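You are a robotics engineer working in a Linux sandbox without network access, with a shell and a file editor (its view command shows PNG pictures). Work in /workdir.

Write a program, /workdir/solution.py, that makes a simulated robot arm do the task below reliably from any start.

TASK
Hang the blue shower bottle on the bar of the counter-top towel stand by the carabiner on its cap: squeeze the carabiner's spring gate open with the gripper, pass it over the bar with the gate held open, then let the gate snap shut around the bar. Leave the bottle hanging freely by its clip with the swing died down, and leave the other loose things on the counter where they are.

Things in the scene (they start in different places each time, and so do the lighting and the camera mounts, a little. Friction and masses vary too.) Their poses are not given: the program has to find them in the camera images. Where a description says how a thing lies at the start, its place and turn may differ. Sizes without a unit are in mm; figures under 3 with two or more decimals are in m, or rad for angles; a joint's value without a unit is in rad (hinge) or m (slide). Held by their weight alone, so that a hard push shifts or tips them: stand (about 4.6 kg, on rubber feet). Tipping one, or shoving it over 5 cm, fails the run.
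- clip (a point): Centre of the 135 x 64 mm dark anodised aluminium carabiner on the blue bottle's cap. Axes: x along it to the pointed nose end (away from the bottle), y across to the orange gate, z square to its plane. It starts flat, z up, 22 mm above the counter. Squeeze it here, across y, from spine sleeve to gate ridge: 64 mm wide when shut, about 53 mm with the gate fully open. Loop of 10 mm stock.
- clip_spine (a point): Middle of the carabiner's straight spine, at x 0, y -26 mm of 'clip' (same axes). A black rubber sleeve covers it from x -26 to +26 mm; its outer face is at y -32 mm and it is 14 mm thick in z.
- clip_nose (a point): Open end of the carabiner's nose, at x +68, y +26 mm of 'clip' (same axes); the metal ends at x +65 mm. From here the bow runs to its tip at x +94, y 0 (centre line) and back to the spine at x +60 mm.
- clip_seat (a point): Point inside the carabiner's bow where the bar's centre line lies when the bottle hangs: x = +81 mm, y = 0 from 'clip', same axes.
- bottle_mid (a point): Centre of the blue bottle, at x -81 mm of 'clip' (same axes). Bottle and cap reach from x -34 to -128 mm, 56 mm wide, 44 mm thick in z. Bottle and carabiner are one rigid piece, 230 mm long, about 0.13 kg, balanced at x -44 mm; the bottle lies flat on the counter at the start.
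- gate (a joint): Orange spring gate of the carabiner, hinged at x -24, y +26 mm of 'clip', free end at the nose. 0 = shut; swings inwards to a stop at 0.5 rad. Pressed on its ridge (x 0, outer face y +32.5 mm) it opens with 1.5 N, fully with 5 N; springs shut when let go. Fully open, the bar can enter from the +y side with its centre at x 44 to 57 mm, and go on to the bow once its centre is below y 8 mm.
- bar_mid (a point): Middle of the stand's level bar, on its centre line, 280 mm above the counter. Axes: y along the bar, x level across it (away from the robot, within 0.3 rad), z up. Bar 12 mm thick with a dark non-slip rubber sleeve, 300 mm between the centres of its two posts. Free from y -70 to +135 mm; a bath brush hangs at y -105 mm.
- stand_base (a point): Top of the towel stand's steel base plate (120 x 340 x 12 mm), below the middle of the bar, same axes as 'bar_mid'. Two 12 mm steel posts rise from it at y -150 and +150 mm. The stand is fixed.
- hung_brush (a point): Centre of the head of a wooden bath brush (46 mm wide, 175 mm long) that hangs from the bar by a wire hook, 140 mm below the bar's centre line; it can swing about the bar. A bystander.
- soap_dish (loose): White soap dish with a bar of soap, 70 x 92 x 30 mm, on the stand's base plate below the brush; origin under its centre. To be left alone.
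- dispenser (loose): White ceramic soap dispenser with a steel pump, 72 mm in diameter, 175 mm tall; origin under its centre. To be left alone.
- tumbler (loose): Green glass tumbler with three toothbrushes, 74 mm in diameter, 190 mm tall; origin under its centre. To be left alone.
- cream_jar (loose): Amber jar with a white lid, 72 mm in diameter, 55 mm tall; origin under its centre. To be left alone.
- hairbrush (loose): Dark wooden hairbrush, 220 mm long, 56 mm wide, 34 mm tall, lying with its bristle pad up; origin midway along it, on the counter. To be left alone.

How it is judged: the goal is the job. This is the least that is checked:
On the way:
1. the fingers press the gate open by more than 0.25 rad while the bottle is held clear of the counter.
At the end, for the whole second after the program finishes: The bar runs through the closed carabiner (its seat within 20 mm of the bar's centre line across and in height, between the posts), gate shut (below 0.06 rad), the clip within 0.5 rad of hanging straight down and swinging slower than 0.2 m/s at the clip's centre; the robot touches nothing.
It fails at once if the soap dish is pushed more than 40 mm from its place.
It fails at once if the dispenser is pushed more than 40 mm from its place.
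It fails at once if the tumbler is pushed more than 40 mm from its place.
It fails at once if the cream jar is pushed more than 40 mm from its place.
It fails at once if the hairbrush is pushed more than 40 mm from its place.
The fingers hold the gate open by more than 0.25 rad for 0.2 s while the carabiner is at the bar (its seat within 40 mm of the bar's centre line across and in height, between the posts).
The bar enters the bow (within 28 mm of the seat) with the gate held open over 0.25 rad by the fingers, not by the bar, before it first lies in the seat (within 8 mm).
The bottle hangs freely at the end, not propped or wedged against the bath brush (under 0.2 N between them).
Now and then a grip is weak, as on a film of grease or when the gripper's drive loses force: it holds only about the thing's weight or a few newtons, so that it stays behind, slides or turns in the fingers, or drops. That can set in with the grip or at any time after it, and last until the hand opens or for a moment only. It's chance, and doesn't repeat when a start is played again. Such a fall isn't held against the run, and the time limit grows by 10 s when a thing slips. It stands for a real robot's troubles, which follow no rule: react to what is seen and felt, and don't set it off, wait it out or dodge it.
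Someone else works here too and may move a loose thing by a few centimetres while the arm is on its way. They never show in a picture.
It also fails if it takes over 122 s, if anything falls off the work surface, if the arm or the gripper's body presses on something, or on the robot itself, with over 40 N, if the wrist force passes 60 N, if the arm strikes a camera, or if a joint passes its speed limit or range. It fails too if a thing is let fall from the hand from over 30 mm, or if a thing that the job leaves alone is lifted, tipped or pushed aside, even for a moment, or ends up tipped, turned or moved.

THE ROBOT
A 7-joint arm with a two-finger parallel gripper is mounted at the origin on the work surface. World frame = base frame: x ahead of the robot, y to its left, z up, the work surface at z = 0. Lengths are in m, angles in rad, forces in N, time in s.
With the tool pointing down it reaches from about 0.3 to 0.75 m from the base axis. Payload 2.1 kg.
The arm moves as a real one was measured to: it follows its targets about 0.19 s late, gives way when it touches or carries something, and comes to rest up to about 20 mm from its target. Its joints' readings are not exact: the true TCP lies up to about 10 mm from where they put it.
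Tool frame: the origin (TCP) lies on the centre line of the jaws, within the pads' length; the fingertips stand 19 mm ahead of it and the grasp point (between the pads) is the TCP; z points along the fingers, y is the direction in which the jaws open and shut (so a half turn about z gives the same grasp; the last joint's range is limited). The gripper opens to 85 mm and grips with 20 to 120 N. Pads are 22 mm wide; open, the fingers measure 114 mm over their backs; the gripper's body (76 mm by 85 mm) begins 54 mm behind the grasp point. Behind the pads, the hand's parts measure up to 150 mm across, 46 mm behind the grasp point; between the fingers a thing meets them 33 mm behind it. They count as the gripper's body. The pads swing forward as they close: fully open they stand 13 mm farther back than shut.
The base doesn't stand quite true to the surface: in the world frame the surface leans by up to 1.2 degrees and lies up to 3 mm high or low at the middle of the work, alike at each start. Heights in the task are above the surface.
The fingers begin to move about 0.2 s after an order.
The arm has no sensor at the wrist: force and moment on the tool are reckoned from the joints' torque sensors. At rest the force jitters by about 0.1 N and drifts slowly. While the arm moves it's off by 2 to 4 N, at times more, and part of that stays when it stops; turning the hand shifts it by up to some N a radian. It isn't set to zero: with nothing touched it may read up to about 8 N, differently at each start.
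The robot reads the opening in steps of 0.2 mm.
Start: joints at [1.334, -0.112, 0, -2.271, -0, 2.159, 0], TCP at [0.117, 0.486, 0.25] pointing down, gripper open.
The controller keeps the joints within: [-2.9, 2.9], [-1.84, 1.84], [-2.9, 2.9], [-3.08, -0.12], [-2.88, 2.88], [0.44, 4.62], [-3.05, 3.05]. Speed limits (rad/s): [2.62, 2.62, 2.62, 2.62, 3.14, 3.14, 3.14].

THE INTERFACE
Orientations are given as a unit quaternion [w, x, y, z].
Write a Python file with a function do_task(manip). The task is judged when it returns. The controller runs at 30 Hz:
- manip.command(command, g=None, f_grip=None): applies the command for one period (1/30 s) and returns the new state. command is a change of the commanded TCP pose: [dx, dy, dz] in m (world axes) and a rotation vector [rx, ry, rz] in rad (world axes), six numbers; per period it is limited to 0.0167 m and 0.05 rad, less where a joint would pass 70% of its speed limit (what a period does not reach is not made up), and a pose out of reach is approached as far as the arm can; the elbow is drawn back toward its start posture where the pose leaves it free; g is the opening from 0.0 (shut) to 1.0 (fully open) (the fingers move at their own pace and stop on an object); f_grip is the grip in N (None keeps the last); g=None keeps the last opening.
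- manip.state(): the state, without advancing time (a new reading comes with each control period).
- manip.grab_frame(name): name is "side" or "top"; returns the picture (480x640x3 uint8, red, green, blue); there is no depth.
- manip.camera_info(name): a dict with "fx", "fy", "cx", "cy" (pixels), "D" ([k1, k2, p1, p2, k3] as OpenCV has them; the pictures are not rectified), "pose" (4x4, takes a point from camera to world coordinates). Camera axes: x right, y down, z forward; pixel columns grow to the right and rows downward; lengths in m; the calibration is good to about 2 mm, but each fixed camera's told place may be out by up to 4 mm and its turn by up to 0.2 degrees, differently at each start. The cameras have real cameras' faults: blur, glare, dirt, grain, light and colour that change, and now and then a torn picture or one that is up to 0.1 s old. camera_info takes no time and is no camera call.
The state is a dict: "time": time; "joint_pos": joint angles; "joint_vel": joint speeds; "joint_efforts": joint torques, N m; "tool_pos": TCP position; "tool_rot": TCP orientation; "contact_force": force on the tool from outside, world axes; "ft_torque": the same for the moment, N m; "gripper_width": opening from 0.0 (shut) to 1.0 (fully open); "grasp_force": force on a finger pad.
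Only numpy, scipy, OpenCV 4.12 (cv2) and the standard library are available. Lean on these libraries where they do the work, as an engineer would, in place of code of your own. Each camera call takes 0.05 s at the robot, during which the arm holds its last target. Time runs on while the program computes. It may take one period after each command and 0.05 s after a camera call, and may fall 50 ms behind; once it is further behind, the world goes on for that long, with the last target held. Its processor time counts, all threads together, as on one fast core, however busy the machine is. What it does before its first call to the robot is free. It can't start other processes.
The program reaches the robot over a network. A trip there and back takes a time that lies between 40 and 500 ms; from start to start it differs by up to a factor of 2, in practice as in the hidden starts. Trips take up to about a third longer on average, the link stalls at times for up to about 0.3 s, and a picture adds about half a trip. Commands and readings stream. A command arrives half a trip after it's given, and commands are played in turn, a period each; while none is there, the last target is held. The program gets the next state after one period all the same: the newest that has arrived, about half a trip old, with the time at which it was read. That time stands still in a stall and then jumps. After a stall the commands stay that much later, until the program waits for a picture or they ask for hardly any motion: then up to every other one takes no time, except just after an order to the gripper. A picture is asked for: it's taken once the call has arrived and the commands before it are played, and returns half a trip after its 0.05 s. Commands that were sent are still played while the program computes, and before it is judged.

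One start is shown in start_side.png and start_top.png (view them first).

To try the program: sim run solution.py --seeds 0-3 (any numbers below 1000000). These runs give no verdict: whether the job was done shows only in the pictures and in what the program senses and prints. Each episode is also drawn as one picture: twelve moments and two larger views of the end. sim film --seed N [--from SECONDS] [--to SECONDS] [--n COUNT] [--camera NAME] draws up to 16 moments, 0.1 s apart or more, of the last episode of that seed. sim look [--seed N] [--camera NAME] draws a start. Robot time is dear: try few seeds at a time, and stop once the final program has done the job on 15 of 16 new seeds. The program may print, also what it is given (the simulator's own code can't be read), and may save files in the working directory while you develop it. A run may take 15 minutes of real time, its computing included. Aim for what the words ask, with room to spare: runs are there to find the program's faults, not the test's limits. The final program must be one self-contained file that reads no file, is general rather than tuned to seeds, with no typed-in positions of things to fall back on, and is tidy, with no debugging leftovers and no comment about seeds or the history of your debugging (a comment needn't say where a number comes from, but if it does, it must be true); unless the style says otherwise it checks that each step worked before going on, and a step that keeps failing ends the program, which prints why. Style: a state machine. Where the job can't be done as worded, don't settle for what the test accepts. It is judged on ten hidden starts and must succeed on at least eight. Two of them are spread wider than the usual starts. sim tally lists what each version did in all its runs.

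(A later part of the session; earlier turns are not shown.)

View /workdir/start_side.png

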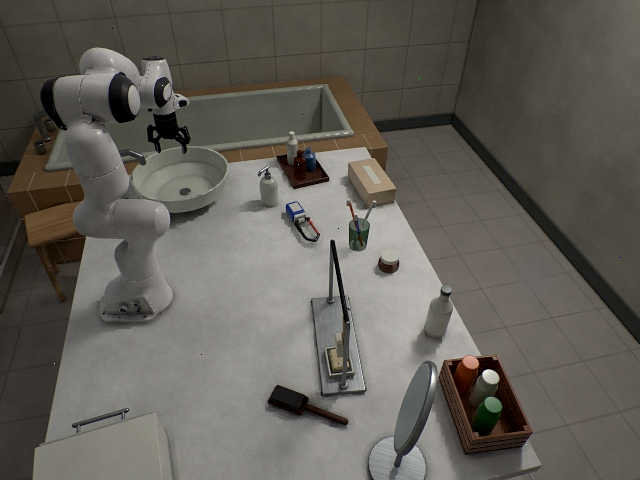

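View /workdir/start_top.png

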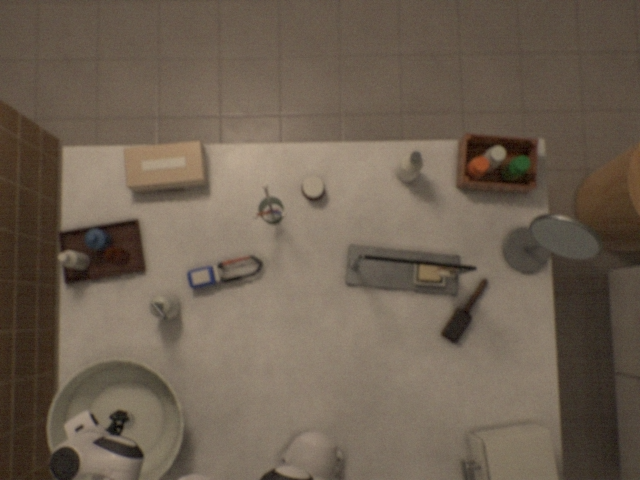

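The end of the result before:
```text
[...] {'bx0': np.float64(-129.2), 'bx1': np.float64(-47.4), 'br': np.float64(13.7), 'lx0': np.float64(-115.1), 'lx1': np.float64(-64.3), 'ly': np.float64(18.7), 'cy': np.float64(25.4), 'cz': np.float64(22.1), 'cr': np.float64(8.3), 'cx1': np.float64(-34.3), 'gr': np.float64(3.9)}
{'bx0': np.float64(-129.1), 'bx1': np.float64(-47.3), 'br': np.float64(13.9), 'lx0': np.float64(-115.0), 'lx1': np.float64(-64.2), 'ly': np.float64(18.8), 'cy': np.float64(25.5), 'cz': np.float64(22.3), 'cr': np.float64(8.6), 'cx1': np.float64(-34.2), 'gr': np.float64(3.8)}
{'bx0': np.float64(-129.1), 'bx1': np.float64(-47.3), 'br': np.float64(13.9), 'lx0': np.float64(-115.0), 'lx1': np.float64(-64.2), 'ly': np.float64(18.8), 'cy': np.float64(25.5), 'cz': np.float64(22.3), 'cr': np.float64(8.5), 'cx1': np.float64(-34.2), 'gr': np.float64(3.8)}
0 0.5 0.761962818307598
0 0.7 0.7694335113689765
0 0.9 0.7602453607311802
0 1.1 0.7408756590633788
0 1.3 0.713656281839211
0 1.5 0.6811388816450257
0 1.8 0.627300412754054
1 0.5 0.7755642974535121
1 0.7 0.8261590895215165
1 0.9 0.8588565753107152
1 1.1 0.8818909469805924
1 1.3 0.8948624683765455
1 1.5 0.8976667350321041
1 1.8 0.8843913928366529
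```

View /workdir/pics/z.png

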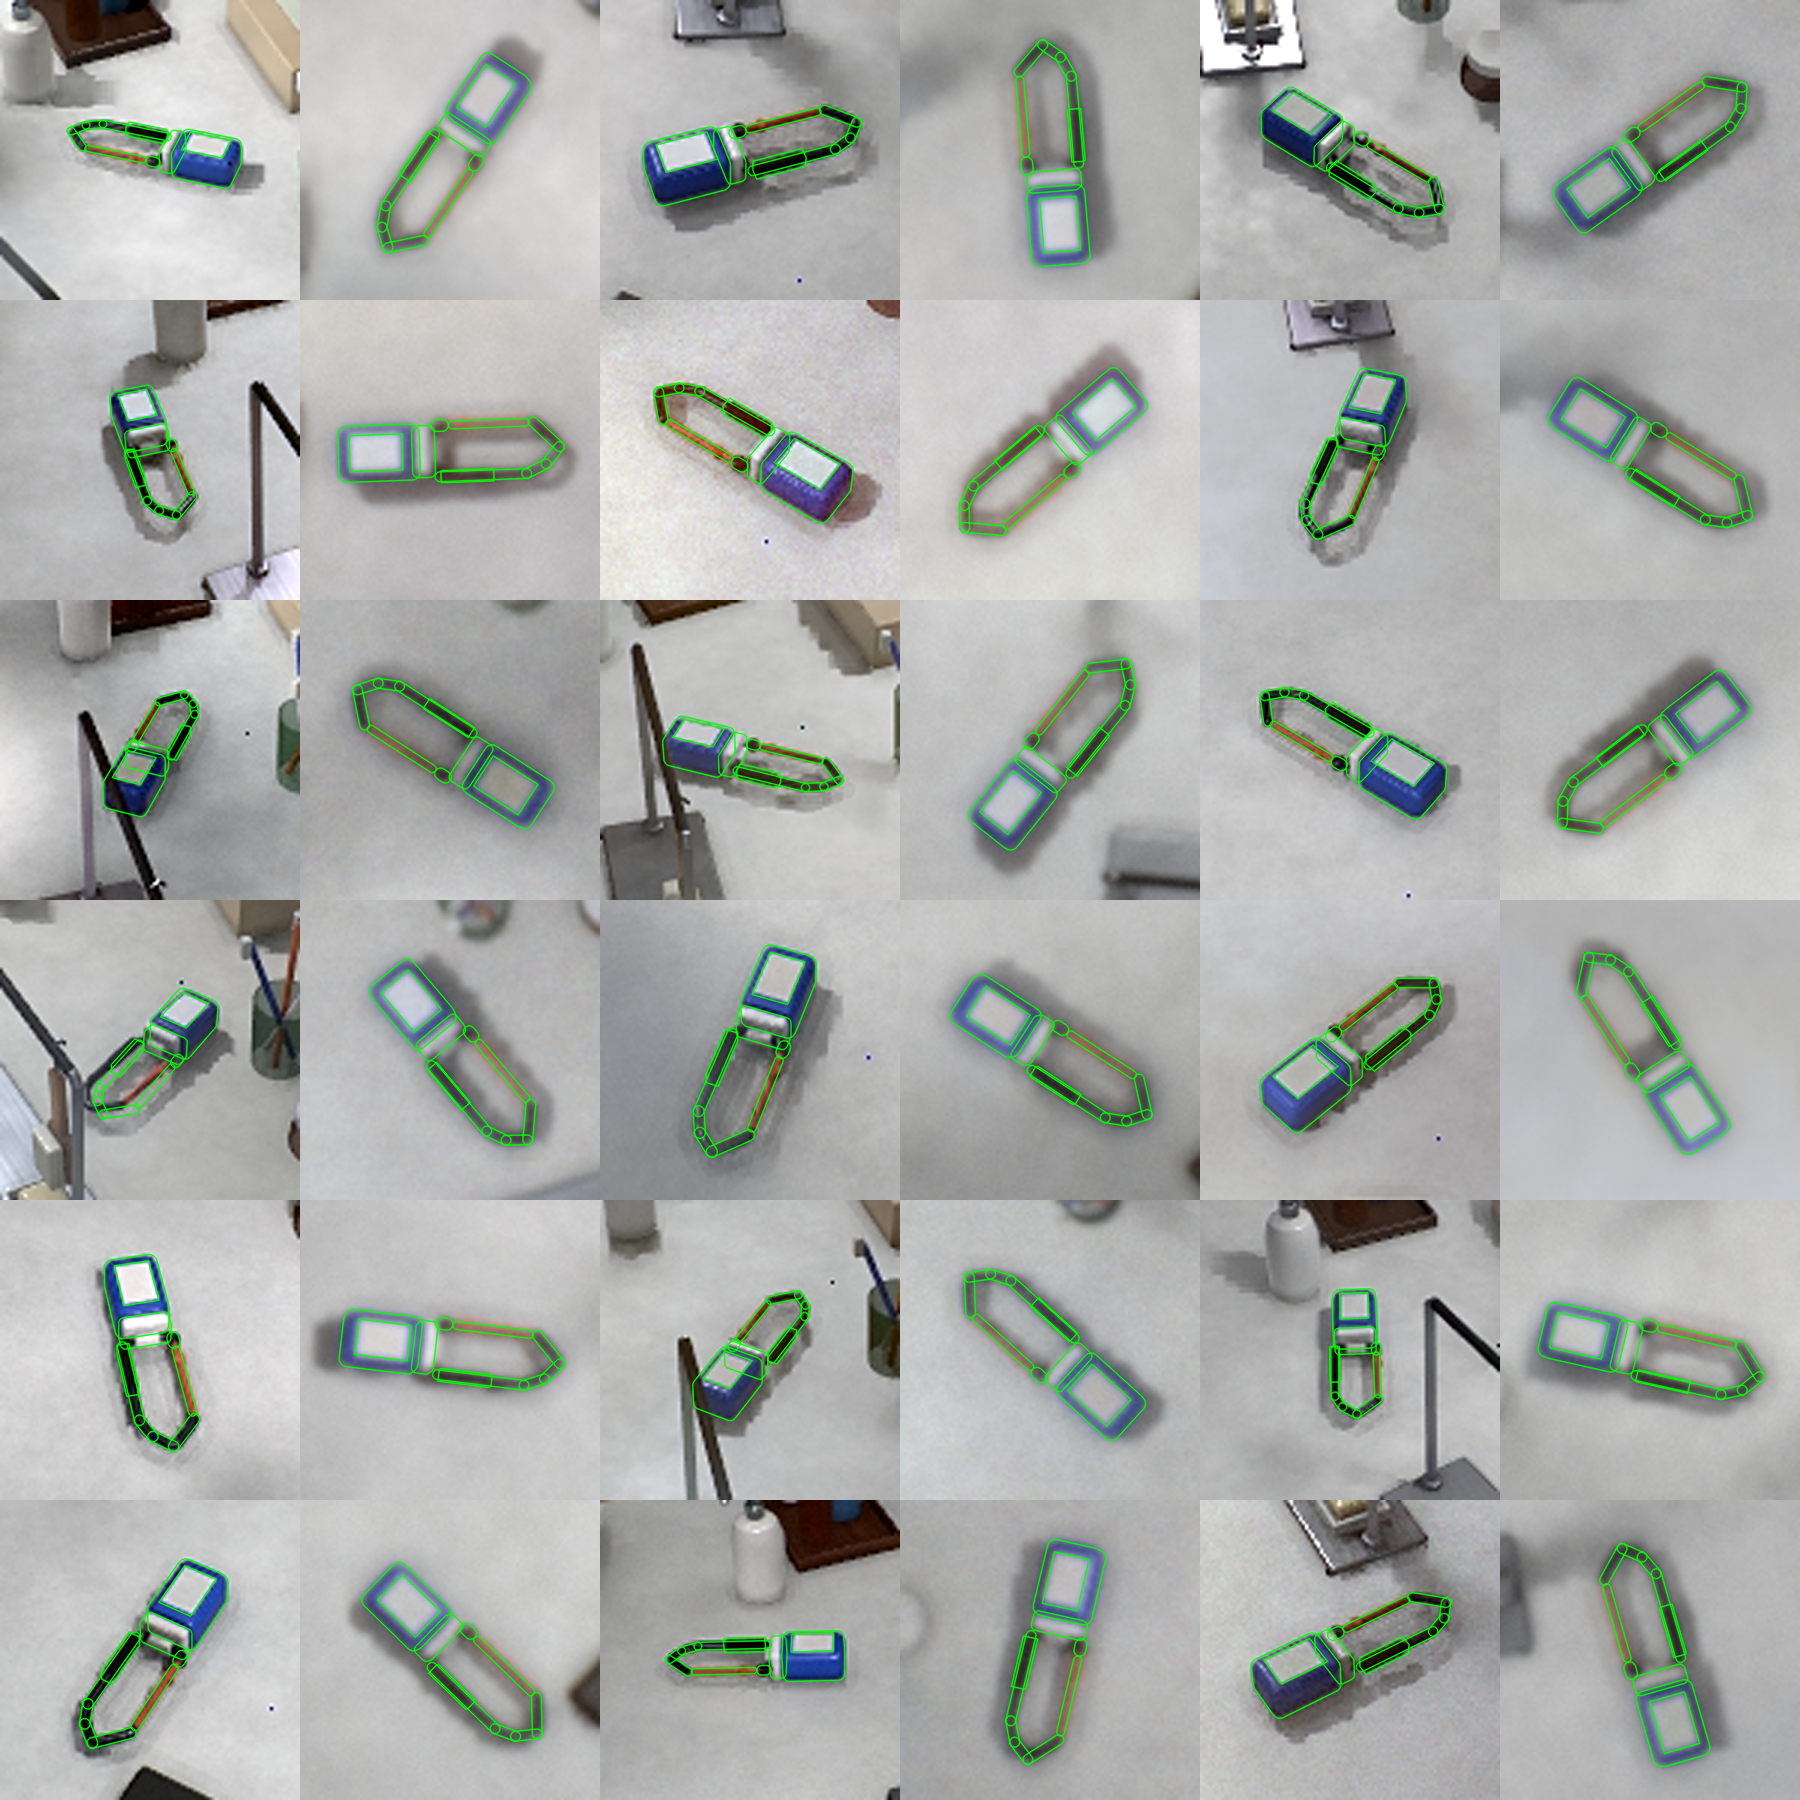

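```bash
cd /workdir; cat > kin.py <<'E'
from vis import *
HOME = np.array([1.334, -0.112, 0, -2.271, 0, 2.159, 0])
Q_LOW = np.array([-2.9, -1.84, -2.9, -3.08, -2.88, 0.44, -3.05])
Q_HIGH = np.array([2.9, 1.84, 2.9, -0.12, 2.88, 4.62, 3.05])
DH = [(0, .333, 0), (0, 0, -1), (0, .316, 1), (.0825, 0, 1), (-.0825, .384, -1), (0, 0, 1), (.088, 0, 1)]
LINK_OFFSETS = [pose(turn([k * np.pi / 2, 0, 0]), (a, 0, 0)) @ pose(pos=(0, 0, d)) for a, d, k in DH]
TOOL = pose(pos=(0, 0, .2614))

def link_frames(q):
    """Frames of links 1 to 7 and of the tool for a batch of joint vectors."""
    q = np.atleast_2d(q)
    spin = np.tile(np.eye(4), (*q.shape, 1, 1))
    spin[..., 0, 0] = spin[..., 1, 1] = np.cos(q)
    spin[..., 1, 0], spin[..., 0, 1] = np.sin(q), -np.sin(q)
    frames, T = [], np.eye(4)
    for i, offset in enumerate(LINK_OFFSETS):
        T = T @ offset @ spin[:, i]
        frames.append(T)
    return np.stack(frames + [T @ TOOL], 1)

def pose_error(goal, now):
    spin = Rotation.from_matrix(goal[..., :3, :3] @ np.swapaxes(now[..., :3, :3], -1, -2)).as_rotvec()
    return np.concatenate([goal[..., :3, 3] - now[..., :3, 3], spin], -1)

def jacobian(F):
    axes = F[:, :7, :3, 2]
    return np.concatenate([np.cross(axes, F[:, 7:, :3, 3] - F[:, :7, :3, 3]), axes], 2).transpose(0, 2, 1)

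def solve_ik(goals, q, rounds=40):
    q = np.broadcast_to(q, (len(goals), 7)).copy()
    for i in range(rounds):
        F = link_frames(q)
        J = jacobian(F)
        pull = (HOME - q) * (.3 if i < rounds - 4 else 0)
        error = pose_error(goals, F[:, 7])
        Jt = J.transpose(0, 2, 1)
        step = pull + (Jt @ np.linalg.solve(J @ Jt + 1e-5 * np.eye(6), error[..., None] - J @ pull[..., None]))[..., 0]
        q += step / np.maximum(1, np.abs(step).max(1, keepdims=True) / .4)
    return q, np.linalg.norm(error, axis=1) < .003

def clip_at_bar(stand, y0, swing, twist, bar_xy):
    hang = np.array([[0, 1, 0], [0, 0, 1], [1, 0, 0.]])
    R = turn([0, swing, 0]) @ turn([0, 0, twist]) @ hang
    return stand @ pose(R, np.array([0, y0, BAR_Z]) - R @ [*bar_xy, 0])

def tool_in_clip(tilt, flip, x=.003):
    return pose(turn([0, -tilt, 0]) @ turn([np.pi, 0, 0]) @ turn([0, 0, np.pi * flip]), (x, 0, .004))
E
cat > t_ik.py <<'E'
from kin import *
np.set_printoptions(precision=2,suppress=True,linewidth=200)
for sx,sy,yaw in [(.40,-.19,.37),(.456,-.25,-.04),(.457,-.07,-.07),(.63,-.14,.3),(.6,.13,-.19),(.454,.35,.27),(.47,.29,-.18),(.59,.24,-.15)]:
  S=pose(turn([0,0,yaw]),(sx,sy,0)); print(sx,sy,yaw)
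  for sw in (90,50,15):
    for tw in (35,):
      G=np.array([clip_at_bar(S,.02,np.radians(sw),np.radians(tw),(.07,0))@tool_in_clip(0,f) for f in (0,1)])
      q0=np.array([[.6,.2,0,-2.2,-.8,2.4,0]])
      q,ok=solve_ik(G,q0,80)
      print("  ",sw,tw,G[0,:3,2],q[0],q[1],ok,link_frames(q)[0,4,:3,3])
E
python3 t_ik.py
```

```text
0.4 -0.19 0.37
   90 35 [ 0.3  -0.76 -0.57] [ 0.2  -0.89 -0.35 -3.   -1.43  2.05  0.37] [ 0.28 -0.91 -0.42 -3.   -1.46  1.98 -2.77] [ True  True] [ 0.18 -0.04  0.46]
   50 35 [ 0.64 -0.63 -0.44] [ 0.12 -1.   -0.77 -3.18 -2.28  2.34  1.21] [-0.22 -0.8  -0.32 -3.12 -2.28  2.61 -1.63] [ True  True] [ 0.13 -0.09  0.39]
   15 35 [ 0.81 -0.56 -0.15] [ 0.27 -0.61 -0.82 -3.19 -2.92  2.03  2.42] [-0.08 -0.49 -0.27 -3.18 -2.8   2.1  -0.48] [ True  True] [ 0.15 -0.07  0.33]
0.456 -0.25 -0.04
   90 35 [-0.03 -0.82 -0.57] [ 0.42 -0.36 -0.49 -2.58 -1.22  1.85  0.64] [ 0.56 -0.39 -0.62 -2.58 -1.25  1.8  -2.48] [ True  True] [ 0.33 -0.04  0.48]
   50 35 [ 0.34 -0.83 -0.44] [ 0.44 -0.43 -0.62 -2.82 -1.8   2.05  1.56] [ 0.34 -0.4  -0.53 -2.82 -1.78  2.1  -1.57] [ True  True] [ 0.27 -0.06  0.41]
   15 35 [ 0.52 -0.84 -0.15] [ 0.62 -0.12 -0.74 -2.82 -2.17  1.9   2.54] [ 0.51 -0.11 -0.64 -2.82 -2.17  1.91 -0.59] [ True  True] [ 0.28 -0.03  0.34]
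0.457 -0.07 -0.07
   90 35 [-0.06 -0.82 -0.57] [ 0.74 -0.21 -0.33 -2.44 -0.87  1.6   0.83] [ 0.91 -0.22 -0.49 -2.43 -0.89  1.57 -2.3 ] [ True  True] [0.34 0.14 0.49]
   50 35 [ 0.31 -0.84 -0.44] [ 0.72 -0.25 -0.28 -2.7  -1.25  1.81  1.67] [ 0.81 -0.26 -0.37 -2.7  -1.26  1.79 -1.47] [ True  True] [0.28 0.13 0.41]
   15 35 [ 0.5  -0.86 -0.15] [ 0.92  0.01 -0.43 -2.7  -1.54  1.73  2.49] [ 0.91  0.01 -0.43 -2.7  -1.54  1.73 -0.65] [ True  True] [0.28 0.15 0.33]
0.63 -0.14 0.3
   90 35 [ 0.24 -0.78 -0.57] [ 0.69 -0.   -0.64 -2.27 -1.2   2.12  0.51] [ 0.69 -0.   -0.64 -2.27 -1.2   2.12 -2.63] [ True  True] [0.43 0.02 0.47]
   50 35 [ 0.59 -0.67 -0.44] [ 0.65 -0.01 -0.69 -2.45 -1.86  2.4   1.6 ] [ 0.64 -0.01 -0.68 -2.45 -1.86  2.4  -1.54] [ True  True] [ 0.39 -0.02  0.41]
   15 35 [ 0.77 -0.62 -0.15] [ 0.54  0.19 -0.53 -2.46 -2.3   2.16  2.62] [ 0.76  0.23 -0.74 -2.45 -2.29  2.2  -0.49] [ True  True] [0.4  0.01 0.34]
0.6 0.13 -0.19
   90 35 [-0.15 -0.8  -0.57] [ 1.04  0.62 -0.59 -1.45 -0.41  1.37  0.66] [ 0.76  0.56 -0.21 -1.43 -0.57  1.3  -2.37] [ True  True] [0.51 0.36 0.48]
   50 35 [ 0.21 -0.87 -0.44] [ 1.3   0.57 -0.75 -1.82 -0.66  1.75  1.41] [ 0.98  0.47 -0.36 -1.8  -0.83  1.64 -1.63] [ True  True] [0.43 0.35 0.4 ]
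   15 35 [ 0.39 -0.91 -0.15] [ 1.58  1.   -1.09 -1.87 -0.58  2.    1.9 ] [ 1.12  0.66 -0.51 -1.82 -1.04  1.69 -1.  ] [ True  True] [0.42 0.36 0.3 ]
0.454 0.35 0.27
   90 35 [ 0.22 -0.79 -0.57] [ 1.38  0.44 -0.38 -1.65 -0.53  1.37  0.79] [ 1.11  0.41 -0.06 -1.64 -0.62  1.32 -2.28] [ True  True] [0.28 0.51 0.48]
   50 35 [ 0.57 -0.69 -0.44] [ 1.5   0.37 -0.4  -1.96 -0.85  1.65  1.57] [ 1.28  0.35 -0.16 -1.95 -0.91  1.6  -1.54] [ True  True] [0.22 0.48 0.41]
   15 35 [ 0.75 -0.64 -0.15] [ 1.7   0.58 -0.6  -1.98 -1.03  1.72  2.2 ] [ 1.44  0.52 -0.3  -1.97 -1.14  1.6  -0.9 ] [ True  True] [0.2  0.48 0.32]
0.47 0.29 -0.18
   90 35 [-0.15 -0.81 -0.57] [ 1.24  0.65 -0.48 -1.32 -0.28  1.12  0.89] [ 0.93  0.61 -0.04 -1.31 -0.44  1.07 -2.11] [ True  True] [0.39 0.51 0.49]
   50 35 [ 0.22 -0.87 -0.44] [ 1.5   0.63 -0.61 -1.64 -0.5   1.44  1.53] [ 1.16  0.55 -0.19 -1.62 -0.67  1.34 -1.49] [ True  True] [0.31 0.51 0.41]
   15 35 [ 0.4  -0.91 -0.15] [ 1.7   0.9  -0.84 -1.67 -0.57  1.55  1.99] [ 1.32  0.72 -0.34 -1.64 -0.86  1.37 -0.97] [ True  True] [0.29 0.52 0.31]
0.59 0.24 -0.15
   90 35 [-0.12 -0.81 -0.57] [ 1.05  0.83 -0.53 -1.07 -0.33  1.17  0.66] [ 0.84  0.78 -0.16 -1.05 -0.54  1.1  -2.37] [ True  True] [0.49 0.46 0.48]
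   50 35 [ 0.24 -0.87 -0.44] [ 1.35  0.74 -0.71 -1.54 -0.54  1.61  1.36] [ 1.05  0.64 -0.3  -1.52 -0.76  1.49 -1.66] [ True  True] [0.41 0.46 0.4 ]
   15 35 [ 0.43 -0.89 -0.15] [ 1.52  1.01 -0.92 -1.59 -0.6   1.76  1.89] [ 1.19  0.81 -0.46 -1.56 -0.94  1.56 -1.08] [ True  True] [0.4  0.46 0.3 ]
```

```bash
cd /workdir; mkdir -p logs; cat > rec.py <<'E'
import pickle, time, numpy as np
class Rec:
    def __init__(s,m): s.m=m; s.log=[]; s.frames=[]; s.notes=[]; s.info={c:m.camera_info(c) for c in("side","top")}
    def command(s,c,g=None,f_grip=None):
        r=s.m.command(c,g=g,f_grip=f_grip); s.log.append((np.array(c),g,r)); return r
    def state(s): return s.m.state()
    def camera_info(s,n): return s.m.camera_info(n)
    def grab_frame(s,n):
        f=s.m.grab_frame(n); s.frames.append((n,f,s.m.state(),len(s.log))); return f
    def save(s,name=None):
        name=name or f"logs/{time.time_ns()}.pkl"
        pickle.dump(dict(log=s.log,frames=s.frames,info=s.info,notes=s.notes),open(name,"wb")); print("LOG",name)
E
sed -i 's/^SH=.*/SH=dict(bx0=-129,bx1=-47.5,br=13,lx0=-115,lx1=-64,ly=19,cy=25.5,cz=21,cr=8,cx1=-34,gr=4)/; s/"top": 1.3/"top": 1.4/' vis.py
cat > e1_body.py <<'E'
np.set_printoptions(precision=4,suppress=True,linewidth=200)
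def tp(s): return pose(Rotation.from_quat(s["tool_rot"],scalar_first=True).as_matrix(),s["tool_pos"])
def do_task(m0):
    m=Rec(m0)
    try: run(m)
    finally: m.save()
def run(m):
    cams=[Camera(c,m.camera_info(c)) for c in("side","top")]
    look=lambda:[View(c,m.grab_frame(c.name)) for c in cams]
    V=look()
    C=pose(turn([-.010,.016,0]),(0,0,.008))
    S,n,ms,dy=fit_stand(V,find_bar(V[1],C)[1]); B=spot_bottle(V[1],C)[1]
    mm=[Match(v,bottle_parts(B,v.camera.pose[:3,3]),COLOUR) for v in V]
    f=lambda p:B@pose(turn([0,0,p[2]]),(p[0],p[1],0))
    B=f(settle_fit(lambda p:mm[1].residual(bottle_parts(f(p),cams[1].pose[:3,3])),[.01,.01,.1]))
    m.notes.append((S,n,B))
    st=dict(cmd=link_frames(HOME)[0,7],q=HOME)
    def step(T,g=None,fg=None):
        s=m.command(pose_error(T,st["cmd"]),g,fg); st["cmd"]=T; return s
    def hold(t,g=None,fg=None):
        for i in range(int(t*30)): s=step(st["cmd"],g,fg)
        return s
    def ease(n): u=np.arange(1,n+1)/n; return u*u*(3-2*u)
    def line(T,t):
        A=st["cmd"]; e=pose_error(T,A)
        for u in ease(int(t*30)): step(pose(turn(u*e[3:])@A[:3,:3],A[:3,3]+u*e[:3]))
    def joint(T,t):
        q0=solve_ik(st["cmd"][None],m.state()["joint_pos"],10)[0][0]; q1=solve_ik(T[None],q0,60)[0][0]
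        t=max(t,np.abs(q1-q0).max()*1.5/1.1)
        for F in link_frames(q0+ease(int(t*30))[:,None]*(q1-q0))[:,7]: step(F)
    def report(tag,T):
        s=m.state(); print(tag,round(s["time"],1),pose_error(T,tp(s))*1000,"F",s["contact_force"].round(1),"w",round(s["gripper_width"]*85,1),round(s["grasp_force"],1),"\n    q",s["joint_pos"],"ik",solve_ik(tp(s)[None],s["joint_pos"],60)[0][0]-s["joint_pos"])
    def servo(tag,T,n=2):
        hold(.9); report(tag,T)
        for i in range(n):
            e=pose_error(T,tp(m.state())); A=st["cmd"]
            line(pose(turn(e[3:])@A[:3,:3],A[:3,3]+e[:3]),.3); hold(.9); report(tag+" fix",T)
    G=[tool_in_clip(0,k) for k in (0,1)]
    q=solve_ik(np.array([B@g for g in G]),HOME,60)[0]; q[:,6]=(q[:,6]+np.pi)%(2*np.pi)-np.pi
    G=G[np.abs(q[:,6]).argmin()]
    up=lambda T,h:pose(pos=(0,0,h))@T
    line(up(st["cmd"],.15),1); joint(up(B@G,.38),2); line(up(B@G,.08),2); servo("hover",up(B@G,.08)); look()
    line(up(st["cmd"],-.08),1.2); servo("down",B@G,1); look()
    hold(1.5,0.,60); report("grip",B@G); look()
    line(up(st["cmd"],.08),1); servo("lift",up(B@G,.08),0); look()
    line(up(st["cmd"],.3),2)
    for sw,dx,dz,j in((90,-.1,.1,1),(90,0,.06,0),(50,-.08,.03,0),(15,-.11,0,0)):
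        T=pose(pos=S[:3,:3]@[dx,0,dz])@clip_at_bar(S,.02,np.radians(sw),np.radians(35),(.045,0))@G
        (joint if j else line)(T,2); servo(f"sw{sw}",T); look()
    for d in np.eye(3):
        T=pose(pos=d*.02*[-1,1,1])@T; line(pose(pos=d*.02*[-1,1,1])@st["cmd"],1); servo("small",T,0)
E
mk(){ cat "$@" | grep -v '^from \(vis\|kin\)'; }; mk vis.py kin.py rec.py e1_body.py > e1.py; sim run e1.py --seeds 3
```

```text
seed 3: ran (60.22 s, 0.76 s of it while the program computed)
  peaks (forces smoothed over 0.04 s; joint_speed as a share of its limit): {'wrist_N': 2.53, 'joint_speed': 0.35}; upsets: ['bottle was moved 25 mm at 6.3 s']
  printed:
    hover 7.8 [  2.5336   1.0458   3.4734  21.2531 -11.5393  12.5993] F [0.9 0.3 1.3] w 85.1 0.0 
        q [ 0.6022  0.1437 -0.2093 -2.3945  0.0197  2.4974 -1.2393] ik [ 0.1348  0.0056 -0.1327  0.0002  0.0337 -0.0007 -0.0242]
    hover fix 9.1 [-1.7353  0.0883  2.9356  1.9201 -2.1704  0.9114] F [-0.4  1.1 -0.4] w 85.1 0.0 
        q [ 0.5262  0.1437 -0.1398 -2.3945  0.027   2.5153 -1.2639] ik [ 0.199   0.0072 -0.1957  0.0005  0.0505 -0.0015 -0.0361]
    hover fix 10.3 [-1.4451 -1.9351  2.2491 -4.7917 -2.6839 -0.1459] F [-0.1  0.1  0.1] w 85.1 0.0 
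        q [ 0.4838  0.1417 -0.0959 -2.3945  0.027   2.5161 -1.264 ] ik [ 0.2421  0.0079 -0.2382  0.0006  0.0604 -0.0019 -0.0432]
    down 13.9 [ 4.6016  1.0851 -3.9287 -3.082   2.8081 -2.0998] F [0.3 0.6 1.5] w 85.1 0.0 
        q [ 0.4354  0.3071 -0.0449 -2.4188  0.0292  2.7106 -1.2666] ik [ 0.0913  0.0026 -0.0832  0.0007  0.0609 -0.0016 -0.0436]
    down fix 15.1 [ 1.6985  0.1813 -1.4886 -5.2981  1.557  -0.0276] F [-1.  -0.2  0.3] w 85.1 0.0 
        q [ 0.4239  0.3194 -0.0351 -2.4073  0.0292  2.7112 -1.2666] ik [ 0.0896  0.0023 -0.0815  0.0007  0.062  -0.0017 -0.0443]
    grip 18.2 [ 1.0102 -0.868  -1.5844 -8.6325  1.5778  0.4555] F [-0.2 -0.2  2.2] w 32.4 54.0 
        q [ 0.4139  0.3207 -0.0252 -2.4049  0.0292  2.7115 -1.2666] ik [ 0.0968  0.0023 -0.088   0.0008  0.0671 -0.0019 -0.048 ]
    lift 21.7 [ -6.8049  -5.506    7.6385 -22.9736  14.4067   1.1192] F [ 0.8 -0.2 -2.3] w 32.4 54.1 
        q [ 0.4087  0.1585 -0.0219 -2.395   0.0291  2.5567 -1.2666] ik [ 0.2924  0.0082 -0.2863  0.0011  0.0845 -0.0033 -0.0603]
    sw90 28.1 [ -1.3792  -3.7958  11.417  -20.8105  -4.2939  32.4992] F [-1.4 -0.8 -1.9] w 32.4 54.3 
        q [ 0.1379 -0.4372 -0.0096 -2.4789 -0.9989  1.8181 -2.7546] ik [ 0.581  -0.0643 -0.485   0.0219 -0.1526 -0.2114  0.096 ]
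    sw90 fix 29.3 [-0.7704  0.2856 -1.0075 -1.2532 -0.6744 -3.9339] F [-2.  -0.1 -2.5] w 32.4 54.3 
        q [ 0.0358 -0.4763  0.0717 -2.4971 -0.9989  1.8649 -2.8072] ik [ 0.6612 -0.0611 -0.5423  0.0258 -0.1843 -0.257   0.1126]
    sw90 fix 30.5 [-0.9479  1.5147 -0.6924 13.4692 -0.3555 -8.5714] F [-1.1 -0.4 -1.8] w 32.4 54.3 
        q [-0.0179 -0.4785  0.1187 -2.5056 -0.9989  1.8843 -2.8106] ik [ 0.7077 -0.056  -0.5832  0.0272 -0.1961 -0.2741  0.1185]
    sw90 35.0 [  7.8096  -1.9874  10.951  -22.0994 -27.8308  -8.4748] F [-3.7 -1.  -0.5] w 32.4 54.4 
        q [-0.109  -0.1327  0.2139 -2.2759 -1.0099  1.9273 -2.7249] ik [ 0.8585 -0.0235 -0.818   0.0107 -0.0862 -0.094   0.0461]
    sw90 fix 36.2 [-3.3753 -0.3333  0.6746 -7.9894  6.0892 -9.5929] F [-2.5 -0.5 -2.7] w 32.4 54.3 
        q [-0.0964 -0.1214  0.2007 -2.2488 -1.0352  1.9261 -2.704 ] ik [ 0.8401 -0.0217 -0.8019  0.0093 -0.078  -0.0852  0.0398]
    sw90 fix 37.4 [-0.283  -0.2791  0.4134  0.0675  0.1686  0.0285] F [-0.2 -0.2 -1.4] w 32.4 54.3 
        q [-0.066  -0.12    0.177  -2.2486 -1.037   1.9061 -2.6994] ik [ 0.8117 -0.0218 -0.775   0.0089 -0.0742 -0.0819  0.038 ]
    sw50 41.9 [ -1.3399  -1.861   11.3472  -6.1519 -39.7912   7.7039] F [-0.7 -0.6 -1.2] w 32.4 54.3 
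        q [-0.1346 -0.4175  0.1284 -2.7696 -1.5428  2.3236 -1.7486] ik [ 0.6082 -0.0417 -0.5642 -0.0013 -0.1005 -0.2365 -0.0053]
    sw50 fix 43.1 [-0.6481  0.8348 -0.5601 -2.9861  0.7992  0.4859] F [-0.5 -0.8 -3.8] w 32.4 54.3 
        q [-0.1515 -0.4556  0.1311 -2.7825 -1.5712  2.3416 -1.7253] ik [ 0.5957 -0.0414 -0.5469 -0.0033 -0.1012 -0.2504 -0.0131]
    sw50 fix 44.3 [ 0.2196 -0.3636  0.6193 -1.1807  0.1006 -1.8321] F [-0.9 -0.6 -2.4] w 32.4 54.3 
        q [-0.1608 -0.4572  0.1435 -2.7864 -1.5712  2.3446 -1.722 ] ik [ 0.6059 -0.04   -0.557  -0.0034 -0.1026 -0.2549 -0.0135]
    sw15 48.7 [  3.0977   2.3216   9.6371 -20.0898 -46.0348  13.3185] F [-0.3  0.9 -1. ] w 32.4 54.3 
        q [-0.1705 -0.2945  0.2143 -2.9289 -2.0966  2.1045 -0.6563] ik [ 0.6075 -0.0263 -0.6304 -0.0186 -0.0471 -0.1506 -0.0871]
    sw15 fix 49.9 [-1.3541  0.1552 -0.1736 -0.2696 -0.1502  1.4026] F [-0.  -1.2 -2.9] w 32.4 54.3 
        q [-0.1651 -0.2945  0.2263 -2.9312 -2.116   2.063  -0.6209] ik [ 0.6029 -0.0234 -0.6268 -0.0185 -0.0497 -0.1469 -0.0876]
    sw15 fix 51.1 [-0.3243  0.181   0.8265 -0.4828 -0.6385  0.631 ] F [ 0.1 -0.7 -2.7] w 32.4 54.3 
        q [-0.1649 -0.2945  0.2263 -2.9342 -2.1177  2.0621 -0.6181] ik [ 0.6018 -0.0233 -0.6263 -0.0185 -0.0498 -0.1466 -0.0877]
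    small 54.6 [-3.2961  0.2196  4.7671  3.3796 -3.4863 -2.2098] F [ 1.1 -0.8 -1.8] w 32.4 54.3 
        q [-0.158  -0.3348  0.2279 -2.9855 -2.1178  2.0606 -0.6076] ik [ 0.5565 -0.0209 -0.5897 -0.0196 -0.0536 -0.1542 -0.0931]
    small 56.5 [ -5.3794  -1.8745   4.9229  -2.4661   4.3171 -20.8621] F [ 0.3 -2.2 -3.4] w 32.4 54.3 
        q [-0.1187 -0.3349  0.268  -2.9855 -2.057   2.0473 -0.6076] ik [ 0.5751 -0.0144 -0.6053 -0.0186 -0.0562 -0.1622 -0.0851]
    small 58.3 [ -5.2753  -1.4282   1.7211   6.1194  42.0302 -16.3909] F [ 0.1 -0.6 -2.8] w 32.4 54.3 
        q [-0.1166 -0.4097  0.268  -2.9957 -2.0401  2.0623 -0.6324] ik [ 0.5271 -0.0102 -0.5543 -0.0202 -0.0619 -0.1806 -0.0919]
    LOG logs/1799217738926891030.pkl
seed 3 drawn, picture: /workdir/pics/film_19_3.png
1 run
```

View /workdir/pics/film_19_3.png

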